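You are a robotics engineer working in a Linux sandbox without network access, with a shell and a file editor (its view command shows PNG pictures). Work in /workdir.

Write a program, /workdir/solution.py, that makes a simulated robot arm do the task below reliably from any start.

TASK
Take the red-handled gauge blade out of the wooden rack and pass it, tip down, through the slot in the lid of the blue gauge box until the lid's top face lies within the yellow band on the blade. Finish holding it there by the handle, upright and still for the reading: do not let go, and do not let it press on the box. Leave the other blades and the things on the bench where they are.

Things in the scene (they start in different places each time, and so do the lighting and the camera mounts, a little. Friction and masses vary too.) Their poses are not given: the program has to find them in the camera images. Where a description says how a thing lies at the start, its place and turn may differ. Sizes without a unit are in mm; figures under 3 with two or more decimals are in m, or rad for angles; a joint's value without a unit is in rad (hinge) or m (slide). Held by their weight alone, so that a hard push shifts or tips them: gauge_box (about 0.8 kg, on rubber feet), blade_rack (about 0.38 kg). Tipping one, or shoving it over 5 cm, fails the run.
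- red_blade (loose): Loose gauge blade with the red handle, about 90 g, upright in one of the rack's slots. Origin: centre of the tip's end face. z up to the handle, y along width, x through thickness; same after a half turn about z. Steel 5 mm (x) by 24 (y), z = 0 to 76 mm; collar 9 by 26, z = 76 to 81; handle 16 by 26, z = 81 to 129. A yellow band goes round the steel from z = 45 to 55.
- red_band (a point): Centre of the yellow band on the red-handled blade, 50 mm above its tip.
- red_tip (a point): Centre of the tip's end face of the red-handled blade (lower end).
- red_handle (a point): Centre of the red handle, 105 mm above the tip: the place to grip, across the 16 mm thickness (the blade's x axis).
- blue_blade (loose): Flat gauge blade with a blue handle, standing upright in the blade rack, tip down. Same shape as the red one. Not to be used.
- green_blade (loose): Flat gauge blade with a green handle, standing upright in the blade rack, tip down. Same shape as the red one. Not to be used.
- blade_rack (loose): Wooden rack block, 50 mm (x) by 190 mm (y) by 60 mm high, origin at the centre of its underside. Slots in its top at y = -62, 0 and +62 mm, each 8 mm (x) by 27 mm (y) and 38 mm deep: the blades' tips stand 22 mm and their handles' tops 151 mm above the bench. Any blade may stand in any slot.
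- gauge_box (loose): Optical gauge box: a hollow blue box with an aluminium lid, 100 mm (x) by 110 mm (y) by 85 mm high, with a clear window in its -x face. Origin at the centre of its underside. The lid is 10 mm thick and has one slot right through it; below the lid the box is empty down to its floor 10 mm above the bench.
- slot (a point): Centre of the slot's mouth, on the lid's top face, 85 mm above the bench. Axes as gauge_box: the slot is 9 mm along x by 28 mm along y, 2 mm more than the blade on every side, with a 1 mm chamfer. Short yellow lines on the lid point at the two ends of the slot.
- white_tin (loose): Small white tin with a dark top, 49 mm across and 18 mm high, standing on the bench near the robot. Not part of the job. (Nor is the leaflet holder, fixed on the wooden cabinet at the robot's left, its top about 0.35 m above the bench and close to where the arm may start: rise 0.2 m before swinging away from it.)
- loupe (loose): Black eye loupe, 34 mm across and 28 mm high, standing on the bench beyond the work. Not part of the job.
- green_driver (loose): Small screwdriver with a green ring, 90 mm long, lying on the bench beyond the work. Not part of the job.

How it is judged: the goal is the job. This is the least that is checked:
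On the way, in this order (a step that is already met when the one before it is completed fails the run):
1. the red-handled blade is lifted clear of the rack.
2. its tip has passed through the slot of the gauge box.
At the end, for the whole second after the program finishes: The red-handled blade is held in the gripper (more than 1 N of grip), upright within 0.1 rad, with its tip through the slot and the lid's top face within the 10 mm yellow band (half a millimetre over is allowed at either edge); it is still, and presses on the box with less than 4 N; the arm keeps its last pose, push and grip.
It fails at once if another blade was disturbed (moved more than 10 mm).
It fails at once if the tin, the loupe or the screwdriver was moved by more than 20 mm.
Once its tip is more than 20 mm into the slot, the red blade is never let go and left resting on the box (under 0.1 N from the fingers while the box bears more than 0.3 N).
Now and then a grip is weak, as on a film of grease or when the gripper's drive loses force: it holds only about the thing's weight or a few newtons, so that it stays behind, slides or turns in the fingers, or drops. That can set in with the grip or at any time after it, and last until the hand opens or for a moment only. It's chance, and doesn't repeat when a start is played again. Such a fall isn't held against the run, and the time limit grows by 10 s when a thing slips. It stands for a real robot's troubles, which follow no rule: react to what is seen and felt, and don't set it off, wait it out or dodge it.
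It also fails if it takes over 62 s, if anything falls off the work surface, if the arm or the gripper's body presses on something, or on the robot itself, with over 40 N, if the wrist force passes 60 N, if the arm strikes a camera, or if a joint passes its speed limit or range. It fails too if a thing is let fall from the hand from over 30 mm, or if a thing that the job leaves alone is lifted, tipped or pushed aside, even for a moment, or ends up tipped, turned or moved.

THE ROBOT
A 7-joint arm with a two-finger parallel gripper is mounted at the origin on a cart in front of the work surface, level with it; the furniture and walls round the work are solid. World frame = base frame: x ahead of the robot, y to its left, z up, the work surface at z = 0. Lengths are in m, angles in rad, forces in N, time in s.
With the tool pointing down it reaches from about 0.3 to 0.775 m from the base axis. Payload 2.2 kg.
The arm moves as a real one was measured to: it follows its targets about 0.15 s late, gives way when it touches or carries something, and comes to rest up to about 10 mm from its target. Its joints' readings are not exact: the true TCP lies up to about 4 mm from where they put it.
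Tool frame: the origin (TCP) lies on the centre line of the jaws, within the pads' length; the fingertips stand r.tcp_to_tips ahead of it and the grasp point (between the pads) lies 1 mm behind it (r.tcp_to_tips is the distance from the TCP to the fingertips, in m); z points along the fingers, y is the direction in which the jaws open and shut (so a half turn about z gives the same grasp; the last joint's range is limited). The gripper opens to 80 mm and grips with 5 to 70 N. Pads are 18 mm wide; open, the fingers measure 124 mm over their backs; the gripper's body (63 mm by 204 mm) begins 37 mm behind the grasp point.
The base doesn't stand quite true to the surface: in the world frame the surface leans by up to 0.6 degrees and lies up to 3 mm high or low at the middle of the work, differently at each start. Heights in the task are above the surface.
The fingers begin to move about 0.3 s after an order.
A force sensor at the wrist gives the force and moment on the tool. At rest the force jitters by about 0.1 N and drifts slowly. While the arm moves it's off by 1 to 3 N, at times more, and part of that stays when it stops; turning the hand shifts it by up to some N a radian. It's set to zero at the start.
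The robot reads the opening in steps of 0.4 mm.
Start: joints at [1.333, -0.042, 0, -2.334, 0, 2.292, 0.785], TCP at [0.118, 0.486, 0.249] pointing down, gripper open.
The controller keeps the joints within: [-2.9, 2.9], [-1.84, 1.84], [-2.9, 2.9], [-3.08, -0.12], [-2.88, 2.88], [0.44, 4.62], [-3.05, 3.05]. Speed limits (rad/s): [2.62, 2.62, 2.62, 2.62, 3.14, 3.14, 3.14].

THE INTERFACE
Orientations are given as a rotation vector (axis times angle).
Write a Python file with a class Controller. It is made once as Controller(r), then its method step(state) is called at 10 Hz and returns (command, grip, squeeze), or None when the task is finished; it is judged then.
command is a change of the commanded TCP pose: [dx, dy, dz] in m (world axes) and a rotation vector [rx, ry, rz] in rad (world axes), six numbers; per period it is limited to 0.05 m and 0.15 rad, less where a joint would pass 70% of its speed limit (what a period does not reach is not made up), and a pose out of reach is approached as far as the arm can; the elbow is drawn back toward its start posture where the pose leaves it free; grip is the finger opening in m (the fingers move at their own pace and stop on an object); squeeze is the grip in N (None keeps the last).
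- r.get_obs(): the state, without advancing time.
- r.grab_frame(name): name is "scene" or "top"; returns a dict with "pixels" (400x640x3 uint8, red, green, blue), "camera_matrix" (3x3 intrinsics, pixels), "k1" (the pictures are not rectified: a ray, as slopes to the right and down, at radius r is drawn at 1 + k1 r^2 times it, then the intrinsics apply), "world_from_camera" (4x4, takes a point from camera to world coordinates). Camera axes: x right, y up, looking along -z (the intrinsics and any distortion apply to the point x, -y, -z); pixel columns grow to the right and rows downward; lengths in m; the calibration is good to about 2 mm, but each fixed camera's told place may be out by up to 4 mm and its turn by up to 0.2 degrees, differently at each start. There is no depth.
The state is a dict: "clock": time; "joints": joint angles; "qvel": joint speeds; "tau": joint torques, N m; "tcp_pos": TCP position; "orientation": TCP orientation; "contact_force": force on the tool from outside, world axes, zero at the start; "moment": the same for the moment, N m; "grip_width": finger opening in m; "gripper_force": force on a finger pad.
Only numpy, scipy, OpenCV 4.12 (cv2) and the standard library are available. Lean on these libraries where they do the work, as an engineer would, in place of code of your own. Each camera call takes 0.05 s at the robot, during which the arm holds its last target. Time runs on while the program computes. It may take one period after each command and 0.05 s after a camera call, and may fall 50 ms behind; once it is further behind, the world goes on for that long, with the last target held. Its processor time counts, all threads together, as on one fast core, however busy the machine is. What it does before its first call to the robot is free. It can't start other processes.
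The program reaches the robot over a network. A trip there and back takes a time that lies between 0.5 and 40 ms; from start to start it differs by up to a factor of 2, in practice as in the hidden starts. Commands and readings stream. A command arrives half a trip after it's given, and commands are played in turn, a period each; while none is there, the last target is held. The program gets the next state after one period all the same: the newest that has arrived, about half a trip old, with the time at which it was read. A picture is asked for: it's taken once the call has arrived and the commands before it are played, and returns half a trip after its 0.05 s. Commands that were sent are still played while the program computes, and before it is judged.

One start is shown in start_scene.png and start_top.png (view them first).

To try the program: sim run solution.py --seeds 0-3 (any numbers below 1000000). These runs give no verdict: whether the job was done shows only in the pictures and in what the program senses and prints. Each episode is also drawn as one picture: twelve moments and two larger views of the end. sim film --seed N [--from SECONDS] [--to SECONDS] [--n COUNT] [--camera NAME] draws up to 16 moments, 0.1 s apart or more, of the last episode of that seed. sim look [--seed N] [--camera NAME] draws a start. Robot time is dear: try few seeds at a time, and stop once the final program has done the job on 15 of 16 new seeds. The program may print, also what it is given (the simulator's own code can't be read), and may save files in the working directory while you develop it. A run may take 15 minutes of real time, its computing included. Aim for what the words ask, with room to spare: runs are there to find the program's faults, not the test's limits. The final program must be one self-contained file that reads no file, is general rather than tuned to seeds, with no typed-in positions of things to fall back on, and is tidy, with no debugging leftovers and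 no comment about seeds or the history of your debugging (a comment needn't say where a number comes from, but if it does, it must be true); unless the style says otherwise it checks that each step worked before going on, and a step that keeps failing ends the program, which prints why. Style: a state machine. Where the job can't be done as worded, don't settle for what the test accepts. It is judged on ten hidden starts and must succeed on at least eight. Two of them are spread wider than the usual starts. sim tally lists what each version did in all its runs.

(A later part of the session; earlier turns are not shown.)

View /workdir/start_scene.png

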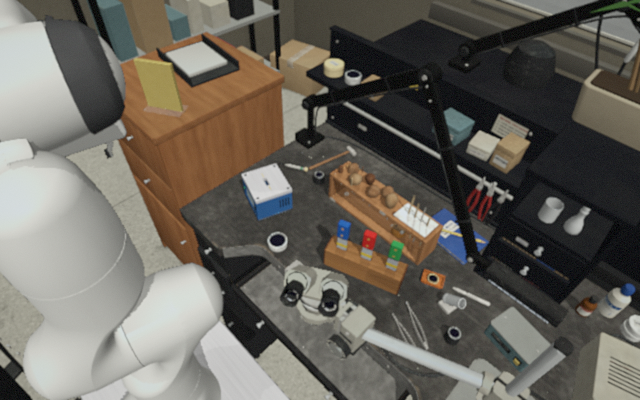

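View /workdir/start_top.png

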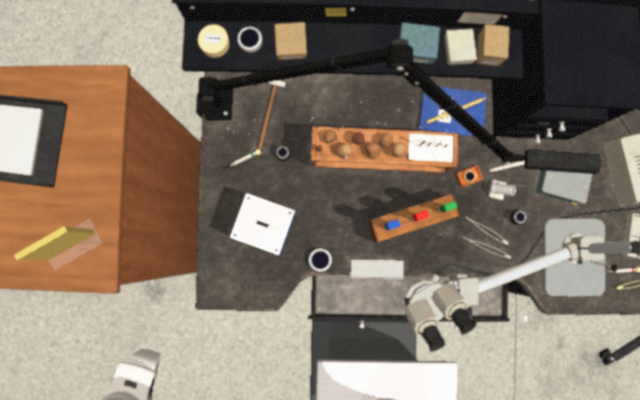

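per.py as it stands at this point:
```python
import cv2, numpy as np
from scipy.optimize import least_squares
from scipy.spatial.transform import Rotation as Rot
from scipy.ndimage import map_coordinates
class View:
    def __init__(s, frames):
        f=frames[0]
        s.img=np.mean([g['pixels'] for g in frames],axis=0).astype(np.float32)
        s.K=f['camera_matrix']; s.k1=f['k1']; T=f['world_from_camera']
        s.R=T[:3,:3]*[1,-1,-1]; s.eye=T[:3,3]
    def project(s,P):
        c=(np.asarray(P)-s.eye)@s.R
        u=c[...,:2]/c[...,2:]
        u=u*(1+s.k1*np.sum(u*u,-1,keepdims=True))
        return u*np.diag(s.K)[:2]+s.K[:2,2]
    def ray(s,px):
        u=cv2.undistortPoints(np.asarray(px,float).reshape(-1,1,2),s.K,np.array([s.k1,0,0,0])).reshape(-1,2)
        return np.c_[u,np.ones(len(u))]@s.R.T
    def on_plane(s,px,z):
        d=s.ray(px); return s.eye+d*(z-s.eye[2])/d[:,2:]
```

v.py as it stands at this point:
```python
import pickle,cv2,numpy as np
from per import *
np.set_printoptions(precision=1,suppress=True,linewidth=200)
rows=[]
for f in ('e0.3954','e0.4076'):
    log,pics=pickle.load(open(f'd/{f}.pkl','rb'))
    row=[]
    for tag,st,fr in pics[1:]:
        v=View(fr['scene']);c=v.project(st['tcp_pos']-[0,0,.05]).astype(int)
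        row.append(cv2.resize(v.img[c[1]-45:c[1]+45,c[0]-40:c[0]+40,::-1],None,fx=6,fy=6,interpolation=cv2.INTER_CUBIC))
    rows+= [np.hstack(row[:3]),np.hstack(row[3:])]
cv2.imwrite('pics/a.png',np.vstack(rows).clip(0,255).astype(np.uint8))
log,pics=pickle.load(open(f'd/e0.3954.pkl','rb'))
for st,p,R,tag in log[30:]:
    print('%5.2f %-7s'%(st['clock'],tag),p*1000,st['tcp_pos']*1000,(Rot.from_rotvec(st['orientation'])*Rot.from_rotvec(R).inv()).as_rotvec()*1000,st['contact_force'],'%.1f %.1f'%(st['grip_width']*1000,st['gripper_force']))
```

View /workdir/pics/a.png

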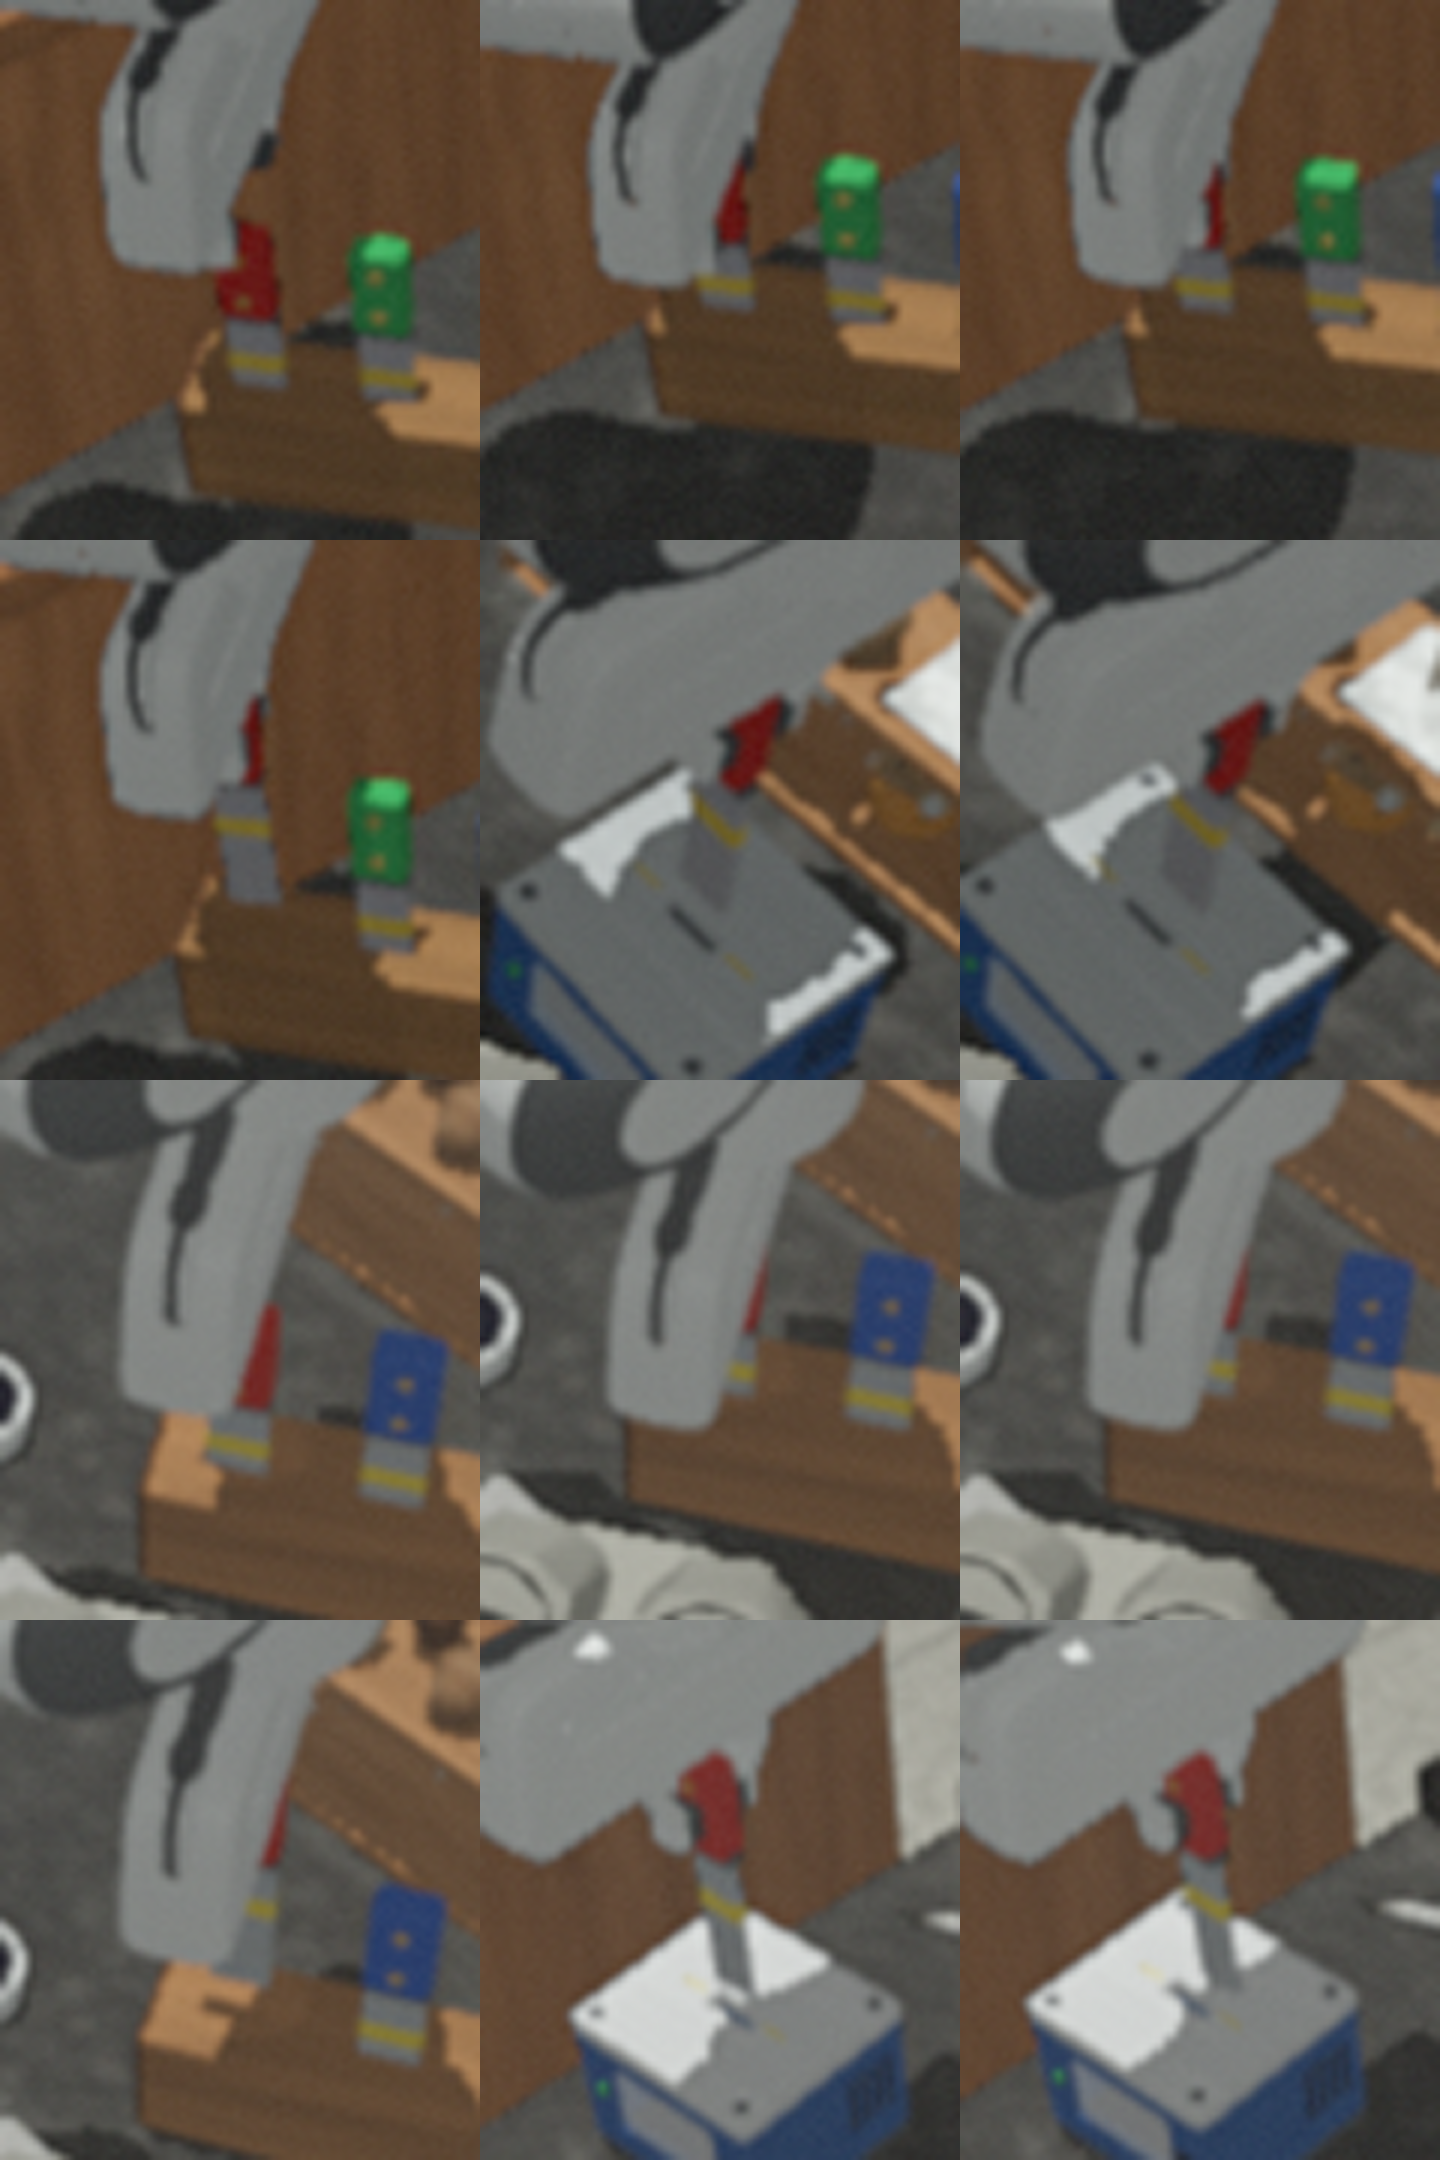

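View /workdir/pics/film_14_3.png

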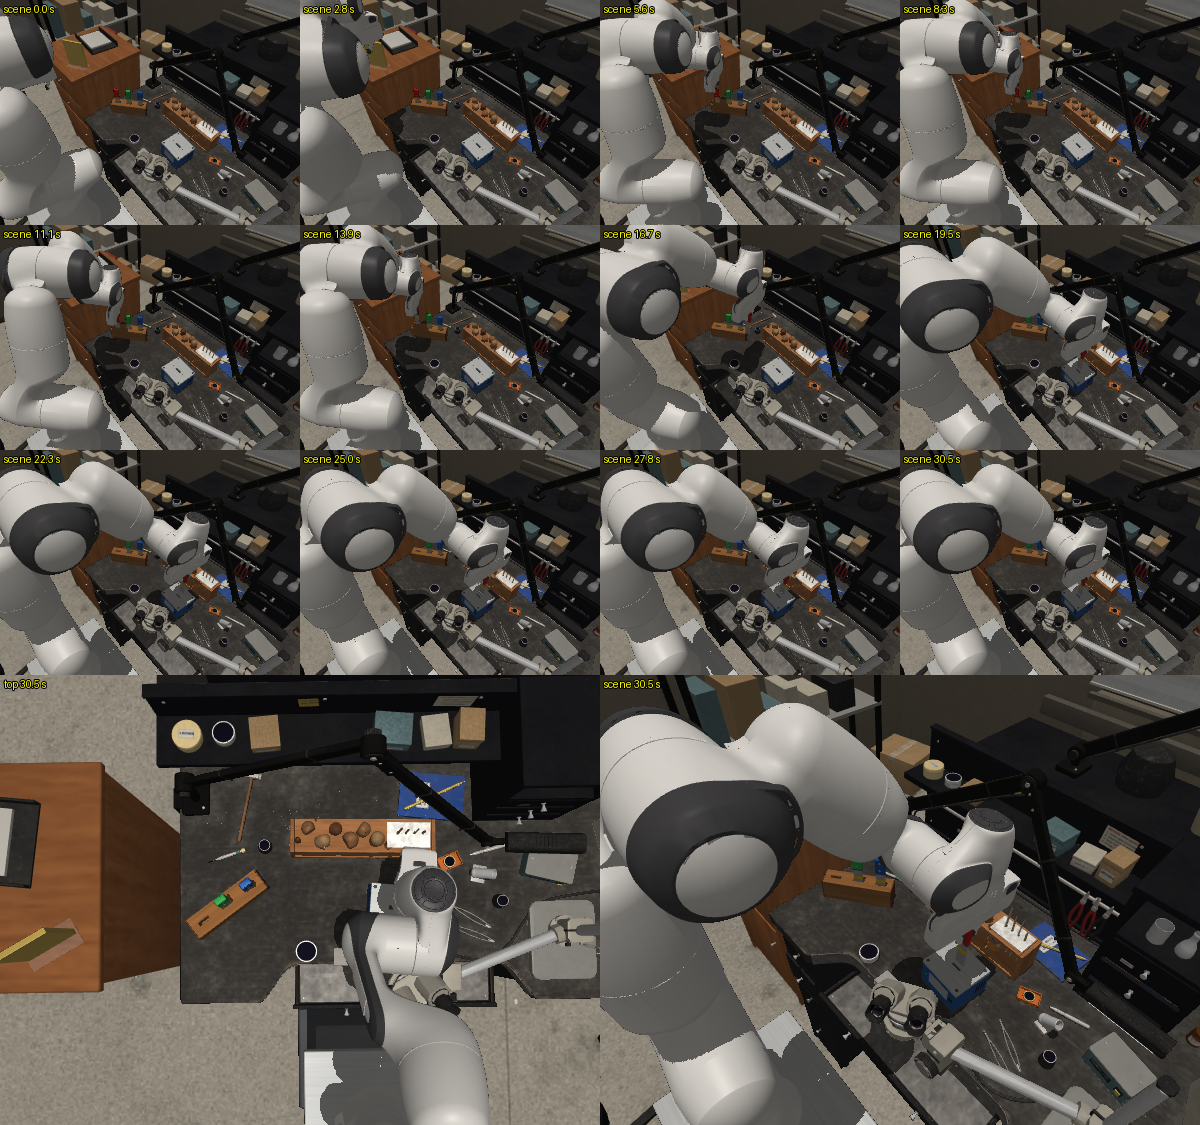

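```bash
cd /workdir; cat > v.py <<'E'
import pickle,cv2,numpy as np
from per import *
np.set_printoptions(precision=1,suppress=True,linewidth=200)
DH=[(0,.333,0),(0,0,-1),(0,.316,1),(.0825,0,1),(-.0825,.384,-1),(0,0,1),(.088,0,1)]
def jac(q,p):
    R=np.eye(3);o=np.zeros(3);J=[]
    for (a,d,al),t in zip(DH,q):
        o=o+R[:,0]*a;R=R@Rot.from_euler('XZ',[al*np.pi/2,t]).as_matrix();o=o+R[:,2]*d
        J.append(np.r_[np.cross(R[:,2],p-o),R[:,2]])
    return np.array(J).T,R.T@(p-o)
for f in ('e0.3954','e0.4076'):
  log,pics=pickle.load(open(f'd/{f}.pkl','rb'))
  for i in range(40,len(log),4):
    st=log[i][0];p=.3*log[i-2][1]+.7*log[i-3][1];R=log[i-3][2]
    J,o=jac(st['joints'],st['tcp_pos'])
    e=np.r_[p-st['tcp_pos'],(Rot.from_rotvec(R)*Rot.from_rotvec(st['orientation']).inv()).as_rotvec()]
    print('%5.1f %-7s'%(st['clock'],log[i][3]),np.linalg.pinv(J)@e*1000,(st['joints']-log[i-1][0]['joints'])*1000)
  print(o*1000,st['joints'])
  for tag,st,fr in pics:
    v=View(fr['scene']);im=v.img
    g=np.clip(im[...,1]/(im[...,0]+im[...,2]+10)-.7,0,.2)
    n,l,s,c=cv2.connectedComponentsWithStats((g>0.05).astype(np.uint8));print(tag,[c[k].round(2) for k in range(1,n) if s[k,4]>50 and c[k,1]>100])
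E
python3 v.py
```

```text
  4.3 down    [ -3.   11.7   0.    5.5  18.   20.1 -25. ] [-8.1  5.   9.7 -0.2  0.4  3.4 -2.4]
  4.7 down    [ -4.5   0.9   1.9  -5.6  19.9  32.1 -24.9] [ -9.5  23.5   9.2 -20.9   4.9  42.1  -3.3]
  5.1 down    [ -7.9   2.5   6.   -2.8  23.2  30.8 -27.8] [-8.7 23.5  9.2 -9.7  4.5 33.7 -3. ]
  5.5 down    [ -7.8  -0.2   6.8  -5.4  19.8  25.2 -25.5] [-6.   0.   5.9 -0.  -0.   1.9  0. ]
  5.9 down    [ -5.5  -1.    4.7  -5.4  12.3  23.6 -20.4] [-5.1  0.   5.1  0.  -0.   0.2 -0. ]
  6.3 servo   [ -4.7  -1.3   3.8  -5.9   8.2  23.1 -20.1] [-5.2  0.   5.2 -0.   0.   3.9 -0.5]
  6.7 servo   [ -4.9  -3.4   4.3 -12.    8.6  29.5 -22.3] [-4.5 -0.   4.4  0.   0.   2.  -2.2]
  7.1 servo   [ -3.6  -5.7   2.9 -14.7   3.9  30.6 -19.7] [-2.9  0.   3.  -0.9 -0.   1.  -0. ]
  7.5 down2   [ -0.9  -8.2   0.4 -16.5  -4.6  29.9 -13.4] [-2.1  0.   2.1 -0.  -0.   0.  -0. ]
  8.2 down2   [ 0.7  2.8 -1.1 -9.3 -9.9 33.7 -9.3] [-2.3  0.4  2.4 -7.  -0.   7.6 -0. ]
  8.6 down2   [ -0.4   8.6  -0.3  -0.7  -7.2  31.2 -11.2] [-2.3 16.2  2.6 -0.7 -0.  16.6 -0. ]
  9.0 down2   [ -0.4   6.1  -0.4  -1.9  -7.2  28.  -11.2] [-1.6  2.   1.7  0.  -0.   2.9 -0. ]
  9.4 servo2  [ 0.6  6.8 -1.4 -1.  -9.5 26.8 -9.6] [-1.1 -0.   1.1 -0.  -0.3  0.  -0. ]
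  9.8 servo2  [  3.   17.2  -3.6  11.4 -11.8  22.3  -0.9] [-0.1  0.9  0.   0.5 -2.2  0.2  0. ]
 10.2 servo2  [  5.4  17.   -5.7  12.9 -12.6  17.7   8.6] [-0.4  2.5  0.3  2.6 -0.3  0.   0. ]
 10.9 close   [  7.4  15.7  -7.4  12.8 -13.3  13.2  16.5] [-0.2  0.   0.2 -0.  -0.2 -0.   0.2]
 11.3 close   [  7.4  15.7  -7.4  12.8 -13.3  13.2  16.4] [-0.8  0.   0.8  0.  -0.5 -0.   0.3]
 11.7 close   [  7.5  15.3  -7.4  12.2 -13.3  12.9  16.5] [-0.6  0.   0.6  0.  -0.4 -0.   0.3]
 12.4 lift    [  7.5  14.8  -7.5  12.1 -13.4  12.4  16.5] [-0.1  0.   0.2  0.1 -0.1  0.   0.1]
 12.8 lift    [  8.   -8.9  -8.3   3.2 -14.7 -12.1  17.2] [-0.3 -0.4  0.3  4.1 -0.3 -0.   0.4]
 13.2 lift    [  7.8 -13.8  -8.3   0.8 -17.6 -26.6  19. ] [ -0.4 -13.6   0.3   0.5  -0.4 -13.6   0.2]
 13.6 lift    [  7.3 -11.6  -7.5   2.3 -19.5 -29.3  20.5] [-0.4 -7.1  0.3  1.9 -0.3 -8.3  0.1]
 14.0 lift    [  7.1 -11.1  -7.3   3.4 -19.8 -28.1  20.8] [-0.4 -0.   0.4 -0.  -0.2 -0.5  0.1]
 14.7 lift2   [  7.1 -12.2  -7.2   3.2 -19.7 -29.   20.8] [-0.  -0.2  0.   0.5 -0.1 -0.6  0. ]
 15.1 lift2   [  6.1 -16.5  -5.9  -2.3 -22.1 -32.   22.2] [ -0.3 -22.5   0.2   8.8  -0.3 -30.1   0.1]
 15.5 carry   [  4.4  -6.   -3.4   5.2 -24.2 -29.1  23. ] [ -0.3 -12.9   0.2   8.2  -0.2 -21.9   0.1]
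 15.9 carry   [  2.6 -26.6  -3.5 -18.9 -23.1 -13.3  17. ] [-13.2  -4.   -0.4  -7.8  -0.4  -1.    2.6]
 16.3 carry   [  4.5 -42.2   2.7 -42.3 -22.8  16.8  24.9] [-23.7 -35.3 -19.6 -41.   -2.    0.    3.9]
 16.7 carry   [  1.8 -36.9   8.2 -37.5 -23.1  31.4  29.4] [-36.3 -28.4 -24.9 -30.4  -7.8  -0.    1.9]
 17.1 carry   [ -1.1 -25.1   8.8 -24.5 -23.   27.9  26.2] [-37.2  -7.2 -18.6  -6.1  -5.2   0.   -0. ]
 17.5 down3   [ -2.6  -9.7   4.9  -6.  -20.6  19.8  17.1] [-22.7  -0.   -1.7  -0.    0.    1.4  -0. ]
 17.9 down3   [ -3.2   7.    0.8  -4.9 -12.1  31.2  12.9] [-6.7  3.1  8.4 -7.4 -0.  10.8  0. ]
 18.3 down3   [-0.5  6.8 -2.9 -0.3 11.3 30.2 -5.9] [-8.1 20.8  8.  -9.   1.1 28.4 -0. ]
 18.7 down3   [ -1.    1.8  -3.   -3.6  16.3  27.5 -18.4] [-7.7  4.2  7.6 -0.1  1.5  5.   0. ]
 19.1 servo3  [ -0.8   2.7  -2.8  -2.7  15.4  24.1 -20. ] [-6.6 -0.   6.6  0.   1.5  1.8 -0. ]
 19.5 servo3  [ -0.6   5.   -3.   -4.5  17.7  30.3 -25.6] [-6.  -0.   5.2 -1.3  3.8  4.5 -4.9]
 19.9 servo3  [ -0.7   6.8  -3.1  -3.2  17.8  30.5 -25.9] [-4.9  0.3  5.  -0.2  0.2  0.7 -0.8]
 20.6 ramp    [ -0.7   8.3  -2.9  -0.5  16.6  27.9 -24.4] [-0.9  0.1  1.   0.  -0.   0.3  0. ]
 21.0 ramp    [ -0.6  16.   -2.9  11.5  18.7  19.9 -26.2] [-3.7  1.2  3.7  1.2  0.4  0.9 -0.2]
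 21.4 ramp    [ -0.9  16.5  -2.6  12.6  19.1  17.2 -26.5] [-3.2  2.9  3.3  3.2  0.4  0.  -0.3]
 21.8 ramp    [ -1.2  16.3  -2.2  13.3  19.4  14.5 -26.8] [-2.8  2.7  2.9  3.1  0.3  0.  -0.2]
 22.2 ramp    [ -1.5  14.4  -1.9  12.5  19.6  12.5 -26.9] [-2.4  1.3  2.5  1.   0.1  0.  -0. ]
 22.6 touch   [ -1.5  14.1  -1.9  12.2  19.4  12.6 -26.8] [-2.1  0.   2.1  0.  -0.   0.  -0. ]
 23.0 touch   [ -1.7  14.6  -1.8  10.1  19.5  20.5 -26.8] [-1.8  2.4  1.8 -0.   0.2  0.7 -0.1]
 23.4 touch   [ -2.   13.1  -1.5   7.6  19.6  22.8 -26.9] [-1.6  2.4  1.6  0.   0.2  2.2 -0.1]
 23.8 touch   [ -2.3  11.8  -1.1   5.3  19.7  24.6 -27. ] [-1.4  2.4  1.4  0.   0.2  2.2 -0.1]
 24.2 touch   [ -2.6  10.5  -0.8   3.1  19.8  26.3 -27.1] [-1.2  2.4  1.2 -0.   0.1  2.2 -0.1]
 24.6 touch   [ -2.5  16.6  -0.6   0.9  20.   32.6 -26.8] [-1.1  0.2  1.  -0.   0.   0.8 -0.1]
 25.0 touch   [ -2.4  23.   -0.4  -1.1  20.1  36.7 -26.7] [-0.9  0.4  0.9  0.   0.   1.6 -0.1]
 25.7 up      [ -2.4  23.   -0.4  -1.1  19.8  36.7 -26.4] [-1.7  0.   1.7 -0.   0.  -0.   0. ]
 26.1 up      [ -2.4  16.   -0.4   0.7  19.2  27.9 -26. ] [-0.7 -0.   0.6  0.  -0.   0.  -0. ]
 26.5 up      [ -2.5   7.6  -0.6   2.5  18.5  17.3 -25.5] [-0.5 -0.   0.6  0.1 -0.  -0.   0. ]
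 26.9 up      [ -2.5  -0.8  -0.7   3.9  18.    6.7 -25.1] [-0.5  0.   0.4  0.4 -0.   0.  -0. ]
 27.3 back    [ -2.5  -9.2  -0.7   0.7  17.5  -2.8 -24.8] [-0.4 -0.   0.4  0.5 -0.   0.   0. ]
 27.7 back    [ -2.5 -19.5  -0.7 -12.6  17.    0.4 -24.5] [-0.3 -0.   0.3 -0.2  0.  -0.   0. ]
 28.1 back    [ -2.3 -23.7  -0.9 -16.5  16.5   3.3 -24.2] [-0.3 -2.8  0.3 -3.2  0.  -0.   0. ]
 28.5 back    [ -2.  -23.1  -1.3 -16.7  16.    6.  -24. ] [-0.3 -2.6  0.2 -3.1  0.  -0.  -0. ]
 28.9 back    [ -1.8 -21.5  -1.5 -15.8  15.7   7.8 -23.9] [-0.2 -1.3  0.2 -1.1 -0.   0.   0. ]
[  0.   -0.  211.2] [-0.1  0.  -0.  -2.5  0.   2.5 -0.8]
start [array([269.9, 158.5])]
pre [array([270. , 158.8])]
open [array([270. , 158.7])]
closed [array([269.8, 159. ])]
lifted [array([270.8, 156.6])]
hover [array([271.3, 161.1])]
touch [array([270.8, 160.5])]
  4.3 down    [  4.4  11.7  -8.6   2.8   3.8  20.5 -17.2] [-19.6  12.3  18.2  -0.9  12.2   6.6 -12.1]
  4.7 down    [  2.7  12.   -9.4  -1.2   8.   34.8 -19.8] [-18.7  33.8  10.8 -25.1  16.5  52.4 -14.5]
  5.1 down    [  1.4  14.6  -6.5   1.   18.5  35.5 -27.7] [-14.2  37.2  13.6 -10.7  23.5  43.5 -17.7]
  5.5 down    [ -0.9   2.7  -3.4  -3.5  17.1  26.7 -26.1] [-15.9   0.7  15.7  -0.    2.2   2.   -2. ]
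  5.9 down    [ -0.6   3.6  -3.   -3.5  17.   26.2 -25.5] [-13.6  -0.   13.8   0.    0.8  -0.   -0.5]
  6.3 servo   [ -0.6   6.   -3.   -3.6  17.1  28.1 -25.7] [-12.    0.   11.3  -0.    4.4   3.5  -5.6]
  6.7 servo   [ -0.2  10.   -2.7  -5.1  18.   34.8 -26.4] [-10.2   0.6  10.1  -1.3   2.8   4.   -3.8]
  7.1 servo   [ -0.6   9.5  -2.6  -4.7  17.6  34.  -25.4] [-8.9  0.9  9.   0.   0.   0.7  0. ]
  7.5 down2   [ -0.5   9.4  -2.4  -3.9  16.7  31.8 -22.7] [-7.7 -0.   7.7  0.   0.   0.  -0. ]
  8.2 down2   [ -0.8  15.3  -2.1  -2.4  18.6  37.1 -25.8] [-5.7  7.8  6.1 -2.9  3.  10.  -1. ]
  8.6 down2   [ -3.5  14.5   1.3  -0.3  22.6  36.7 -29.6] [-5.8 20.5  6.8 -0.7  6.3 20.5 -4.5]
  9.0 down2   [ -5.8   8.9   3.9  -1.1  22.9  31.1 -29.9] [-5.3  3.8  5.3 -0.   0.4  4.6 -0.4]
  9.4 servo2  [ -5.2   8.4   3.1  -1.   18.8  29.  -27. ] [-4.3 -0.   4.2 -0.  -0.   0.1  0. ]
  9.8 servo2  [ -4.7   5.4   2.2  -0.1  14.1  25.  -24.7] [-3.6  0.   3.5 -0.   0.   0.1 -0. ]
 10.2 servo2  [ -3.8   2.3   0.8  -0.2   6.9  20.9 -20.5] [-2.9  0.   2.9  0.5  0.  -0.   0. ]
 10.9 close   [ -2.6  -0.7  -1.   -1.   -2.6  17.  -14.7] [-0.6  0.   0.6 -0.   0.  -0.  -0. ]
 11.3 close   [ -2.4  -0.7  -1.4  -1.1  -4.4  16.9 -13.4] [-2.4 -0.   2.3  0.  -0.   0.  -0. ]
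 11.7 close   [ -2.1  -0.8  -1.6  -1.2  -6.2  17.  -12.1] [-2.1  0.   2.   0.  -0.   0.   0. ]
 12.4 lift    [ -1.7  -1.5  -1.9  -1.3  -8.   16.4 -10.8] [-0.4 -0.   0.4  0.   0.   0.   0. ]
 12.8 lift    [ -1.  -22.7  -3.1  -3.2 -14.3 -16.1  -6.2] [-1.5 -7.8  1.2  0.4  0.  -0.1  0. ]
 13.2 lift    [ -1.5 -20.5  -2.9   1.  -23.1 -28.4   0.4] [ -1.6 -16.9   1.    0.9   0.  -17.1   0. ]
 13.6 lift    [ -3.4 -17.   -2.1   1.6 -27.7 -30.5   4.1] [ -1.  -10.    1.1   1.8  -0.3 -11.7  -0. ]
 14.0 lift    [ -3.5 -15.   -1.5   3.4 -27.7 -28.6   4.6] [-0.9 -0.   1.  -0.  -0.  -0.5 -0. ]
 14.7 lift2   [ -3.5 -16.5  -1.5   3.3 -27.5 -29.6   4.5] [-0.2 -0.2  0.2  0.5 -0.  -0.9  0. ]
 15.1 lift2   [ -5.  -26.2   0.7  -3.8 -29.4 -35.    7.8] [ -1.  -27.8   0.7  10.9  -0.7 -37.3  -0. ]
 15.5 carry   [ -6.2 -10.5   3.5   4.3 -29.2 -29.7   9.5] [ -0.8 -17.3   0.7   9.2  -0.3 -26.7  -0. ]
 15.9 carry   [ -4.5  -3.2   6.7  10.8 -23.  -25.6  22.9] [ 0.  -0.  14.2  0.1 -0.  -0.  17.7]
 16.3 carry   [ -3.9  21.6   2.2  28.7  -5.5 -30.7  22.8] [16.8 10.4 24.5 12.1 -0.  -0.  64.2]
 16.7 carry   [ -4.1  26.3   0.6  36.8  -8.9 -40.3  28. ] [21.7 27.4 21.4 30.7 -0.  -3.6 76.4]
 17.1 carry   [  0.   29.2  -1.4  42.5 -32.  -45.   39. ] [23.4 32.3  8.  38.4 -6.4 -8.3 65.1]
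 17.5 down3   [  5.   21.2  -4.1  36.9 -29.7 -42.1  34.2] [13.6 19.6 -0.  24.6 -4.6 -8.  31.2]
 17.9 down3   [  7.1  13.   -2.9  17.6 -28.5 -14.5  28.3] [ 6.6  7.8 -7.9 -0.  -0.  -0.   0.2]
 18.3 down3   [  8.2   2.1  -5.2  -2.  -28.3  27.   27.2] [ 7.3 16.5 -7.6 -7.3 -2.  22.   1.1]
 18.7 down3   [  8.8  -0.1  -6.4  -4.5 -26.7  25.6  26.5] [ 5.7  2.1 -5.8 -0.3 -0.   3.7  0. ]
 19.1 servo3  [  7.   -0.1  -5.1  -3.6 -20.6  21.4  22.1] [ 5.   0.  -5.1 -0.   0.   1.9  0.1]
 19.5 servo3  [  9.   -1.2  -7.2  -8.1 -28.5  27.6  28. ] [ 5.8 -0.  -5.4 -0.4 -3.2  3.4  4. ]
 19.9 servo3  [  9.   -2.8  -7.1  -9.5 -28.2  28.   27.6] [ 3.6 -0.  -3.8 -0.5  0.   0.8  0. ]
 20.6 ramp    [  7.   -3.7  -5.3  -9.5 -21.6  26.5  21.4] [ 0.5 -0.  -0.8 -0.   0.   0.1 -0. ]
 21.0 ramp    [  6.1   5.2  -4.3   3.7 -19.   19.2  16.1] [ 2.  -0.  -2.8  0.  -0.   0.9  0. ]
 21.4 ramp    [  5.   14.   -3.4  13.5 -16.3  14.2  10.6] [ 1.6  0.2 -2.5  1.4  0.   0.   0. ]
 21.8 ramp    [  3.9  14.9  -2.5  16.  -13.8  10.    5.4] [ 1.2  2.5 -2.1  3.2 -0.  -0.  -0. ]
 22.2 ramp    [  3.1  13.5  -1.8  15.4 -11.7   7.1   1.6] [ 1.3  1.  -1.4  1.  -0.   0.  -0. ]
 22.6 touch   [ 2.4 13.3 -1.4 15.2 -9.8  7.1  0.3] [ 1.2  0.  -1.3 -0.   0.   0.   0. ]
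 23.0 touch   [ 2.  13.2 -1.2 13.1 -8.6 14.3 -0.4] [ 1.1  2.  -1.1  0.   0.   0.   0. ]
 23.4 touch   [ 1.8 12.4 -1.  10.8 -7.7 18.2 -0.8] [ 0.9  1.9 -1.   0.   0.   1.8  0. ]
 23.8 touch   [ 1.6 11.2 -0.9  8.6 -7.  19.7 -1.2] [ 0.8  1.9 -0.8  0.   0.   1.8  0. ]
 24.2 touch   [ 1.4 12.3 -0.8  6.4 -6.4 22.5 -1.4] [ 0.6  0.  -0.6 -0.  -0.   0.4 -0. ]
 24.6 touch   [ 1.1 18.5 -0.7  4.3 -6.  30.4 -1.6] [ 0.6  0.1 -0.6 -0.  -0.   0.2  0. ]
 25.0 touch   [ 0.8 22.7 -0.7  2.9 -5.4 35.9 -1.9] [ 0.5  0.  -0.5  0.  -0.  -0.  -0. ]
 25.8 up      [ 0.5 22.2 -0.6  3.  -4.7 35.2 -2.4] [ 0.1  0.  -0.1  0.   0.   0.  -0. ]
 26.1 up      [ 0.3 15.7 -0.2  4.9 -3.8 26.3 -3.1] [ 0.3  0.  -0.4  0.1  0.   0.  -0. ]
 26.6 up      [ 0.1  9.1  0.1  6.6 -2.9 17.7 -3.9] [ 0.3  0.  -0.3  0.2 -0.  -0.   0. ]
 26.9 up      [ 0.1  2.6  0.6  5.6 -2.1  9.  -4.5] [ 0.2 -0.  -0.2  1.4 -0.   0.  -0. ]
 27.4 back    [ 0.2 -4.7  0.6 -0.7 -1.6  4.6 -3.9] [ 0.7 -0.   0.   0.   0.   0.  -0. ]
 27.8 back    [  0.4 -13.6   0.1 -13.9  -1.5   9.1  -0.4] [ 0.8 -0.   0.  -0.3  0.  -0.  -0. ]
 28.1 back    [  0.9 -22.   -0.2 -22.2  -1.4  13.5   3. ] [ 0.8 -0.6  0.  -1.6 -0.   0.  -0. ]
 28.6 back    [  1.4 -21.9  -0.6 -23.6  -1.2  17.8   6.6] [ 0.8 -2.4 -0.  -3.2 -0.  -0.   0. ]
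 28.9 back    [  1.6 -20.4  -0.7 -22.4  -1.2  19.5   8. ] [ 0.  -0.2 -0.1 -0.2 -0.   0.   0. ]
[  0.   -0.  211.2] [ 0.6  0.3  0.  -2.1 -0.   2.4 -0.2]
start [array([393.5, 229.9])]
pre [array([393.5, 230. ])]
open [array([393.5, 230. ])]
closed [array([393.5, 230.1])]
lifted [array([393.7, 229.7])]
hover [array([393.8, 229.7])]
touch [array([393.7, 229.8])]
```

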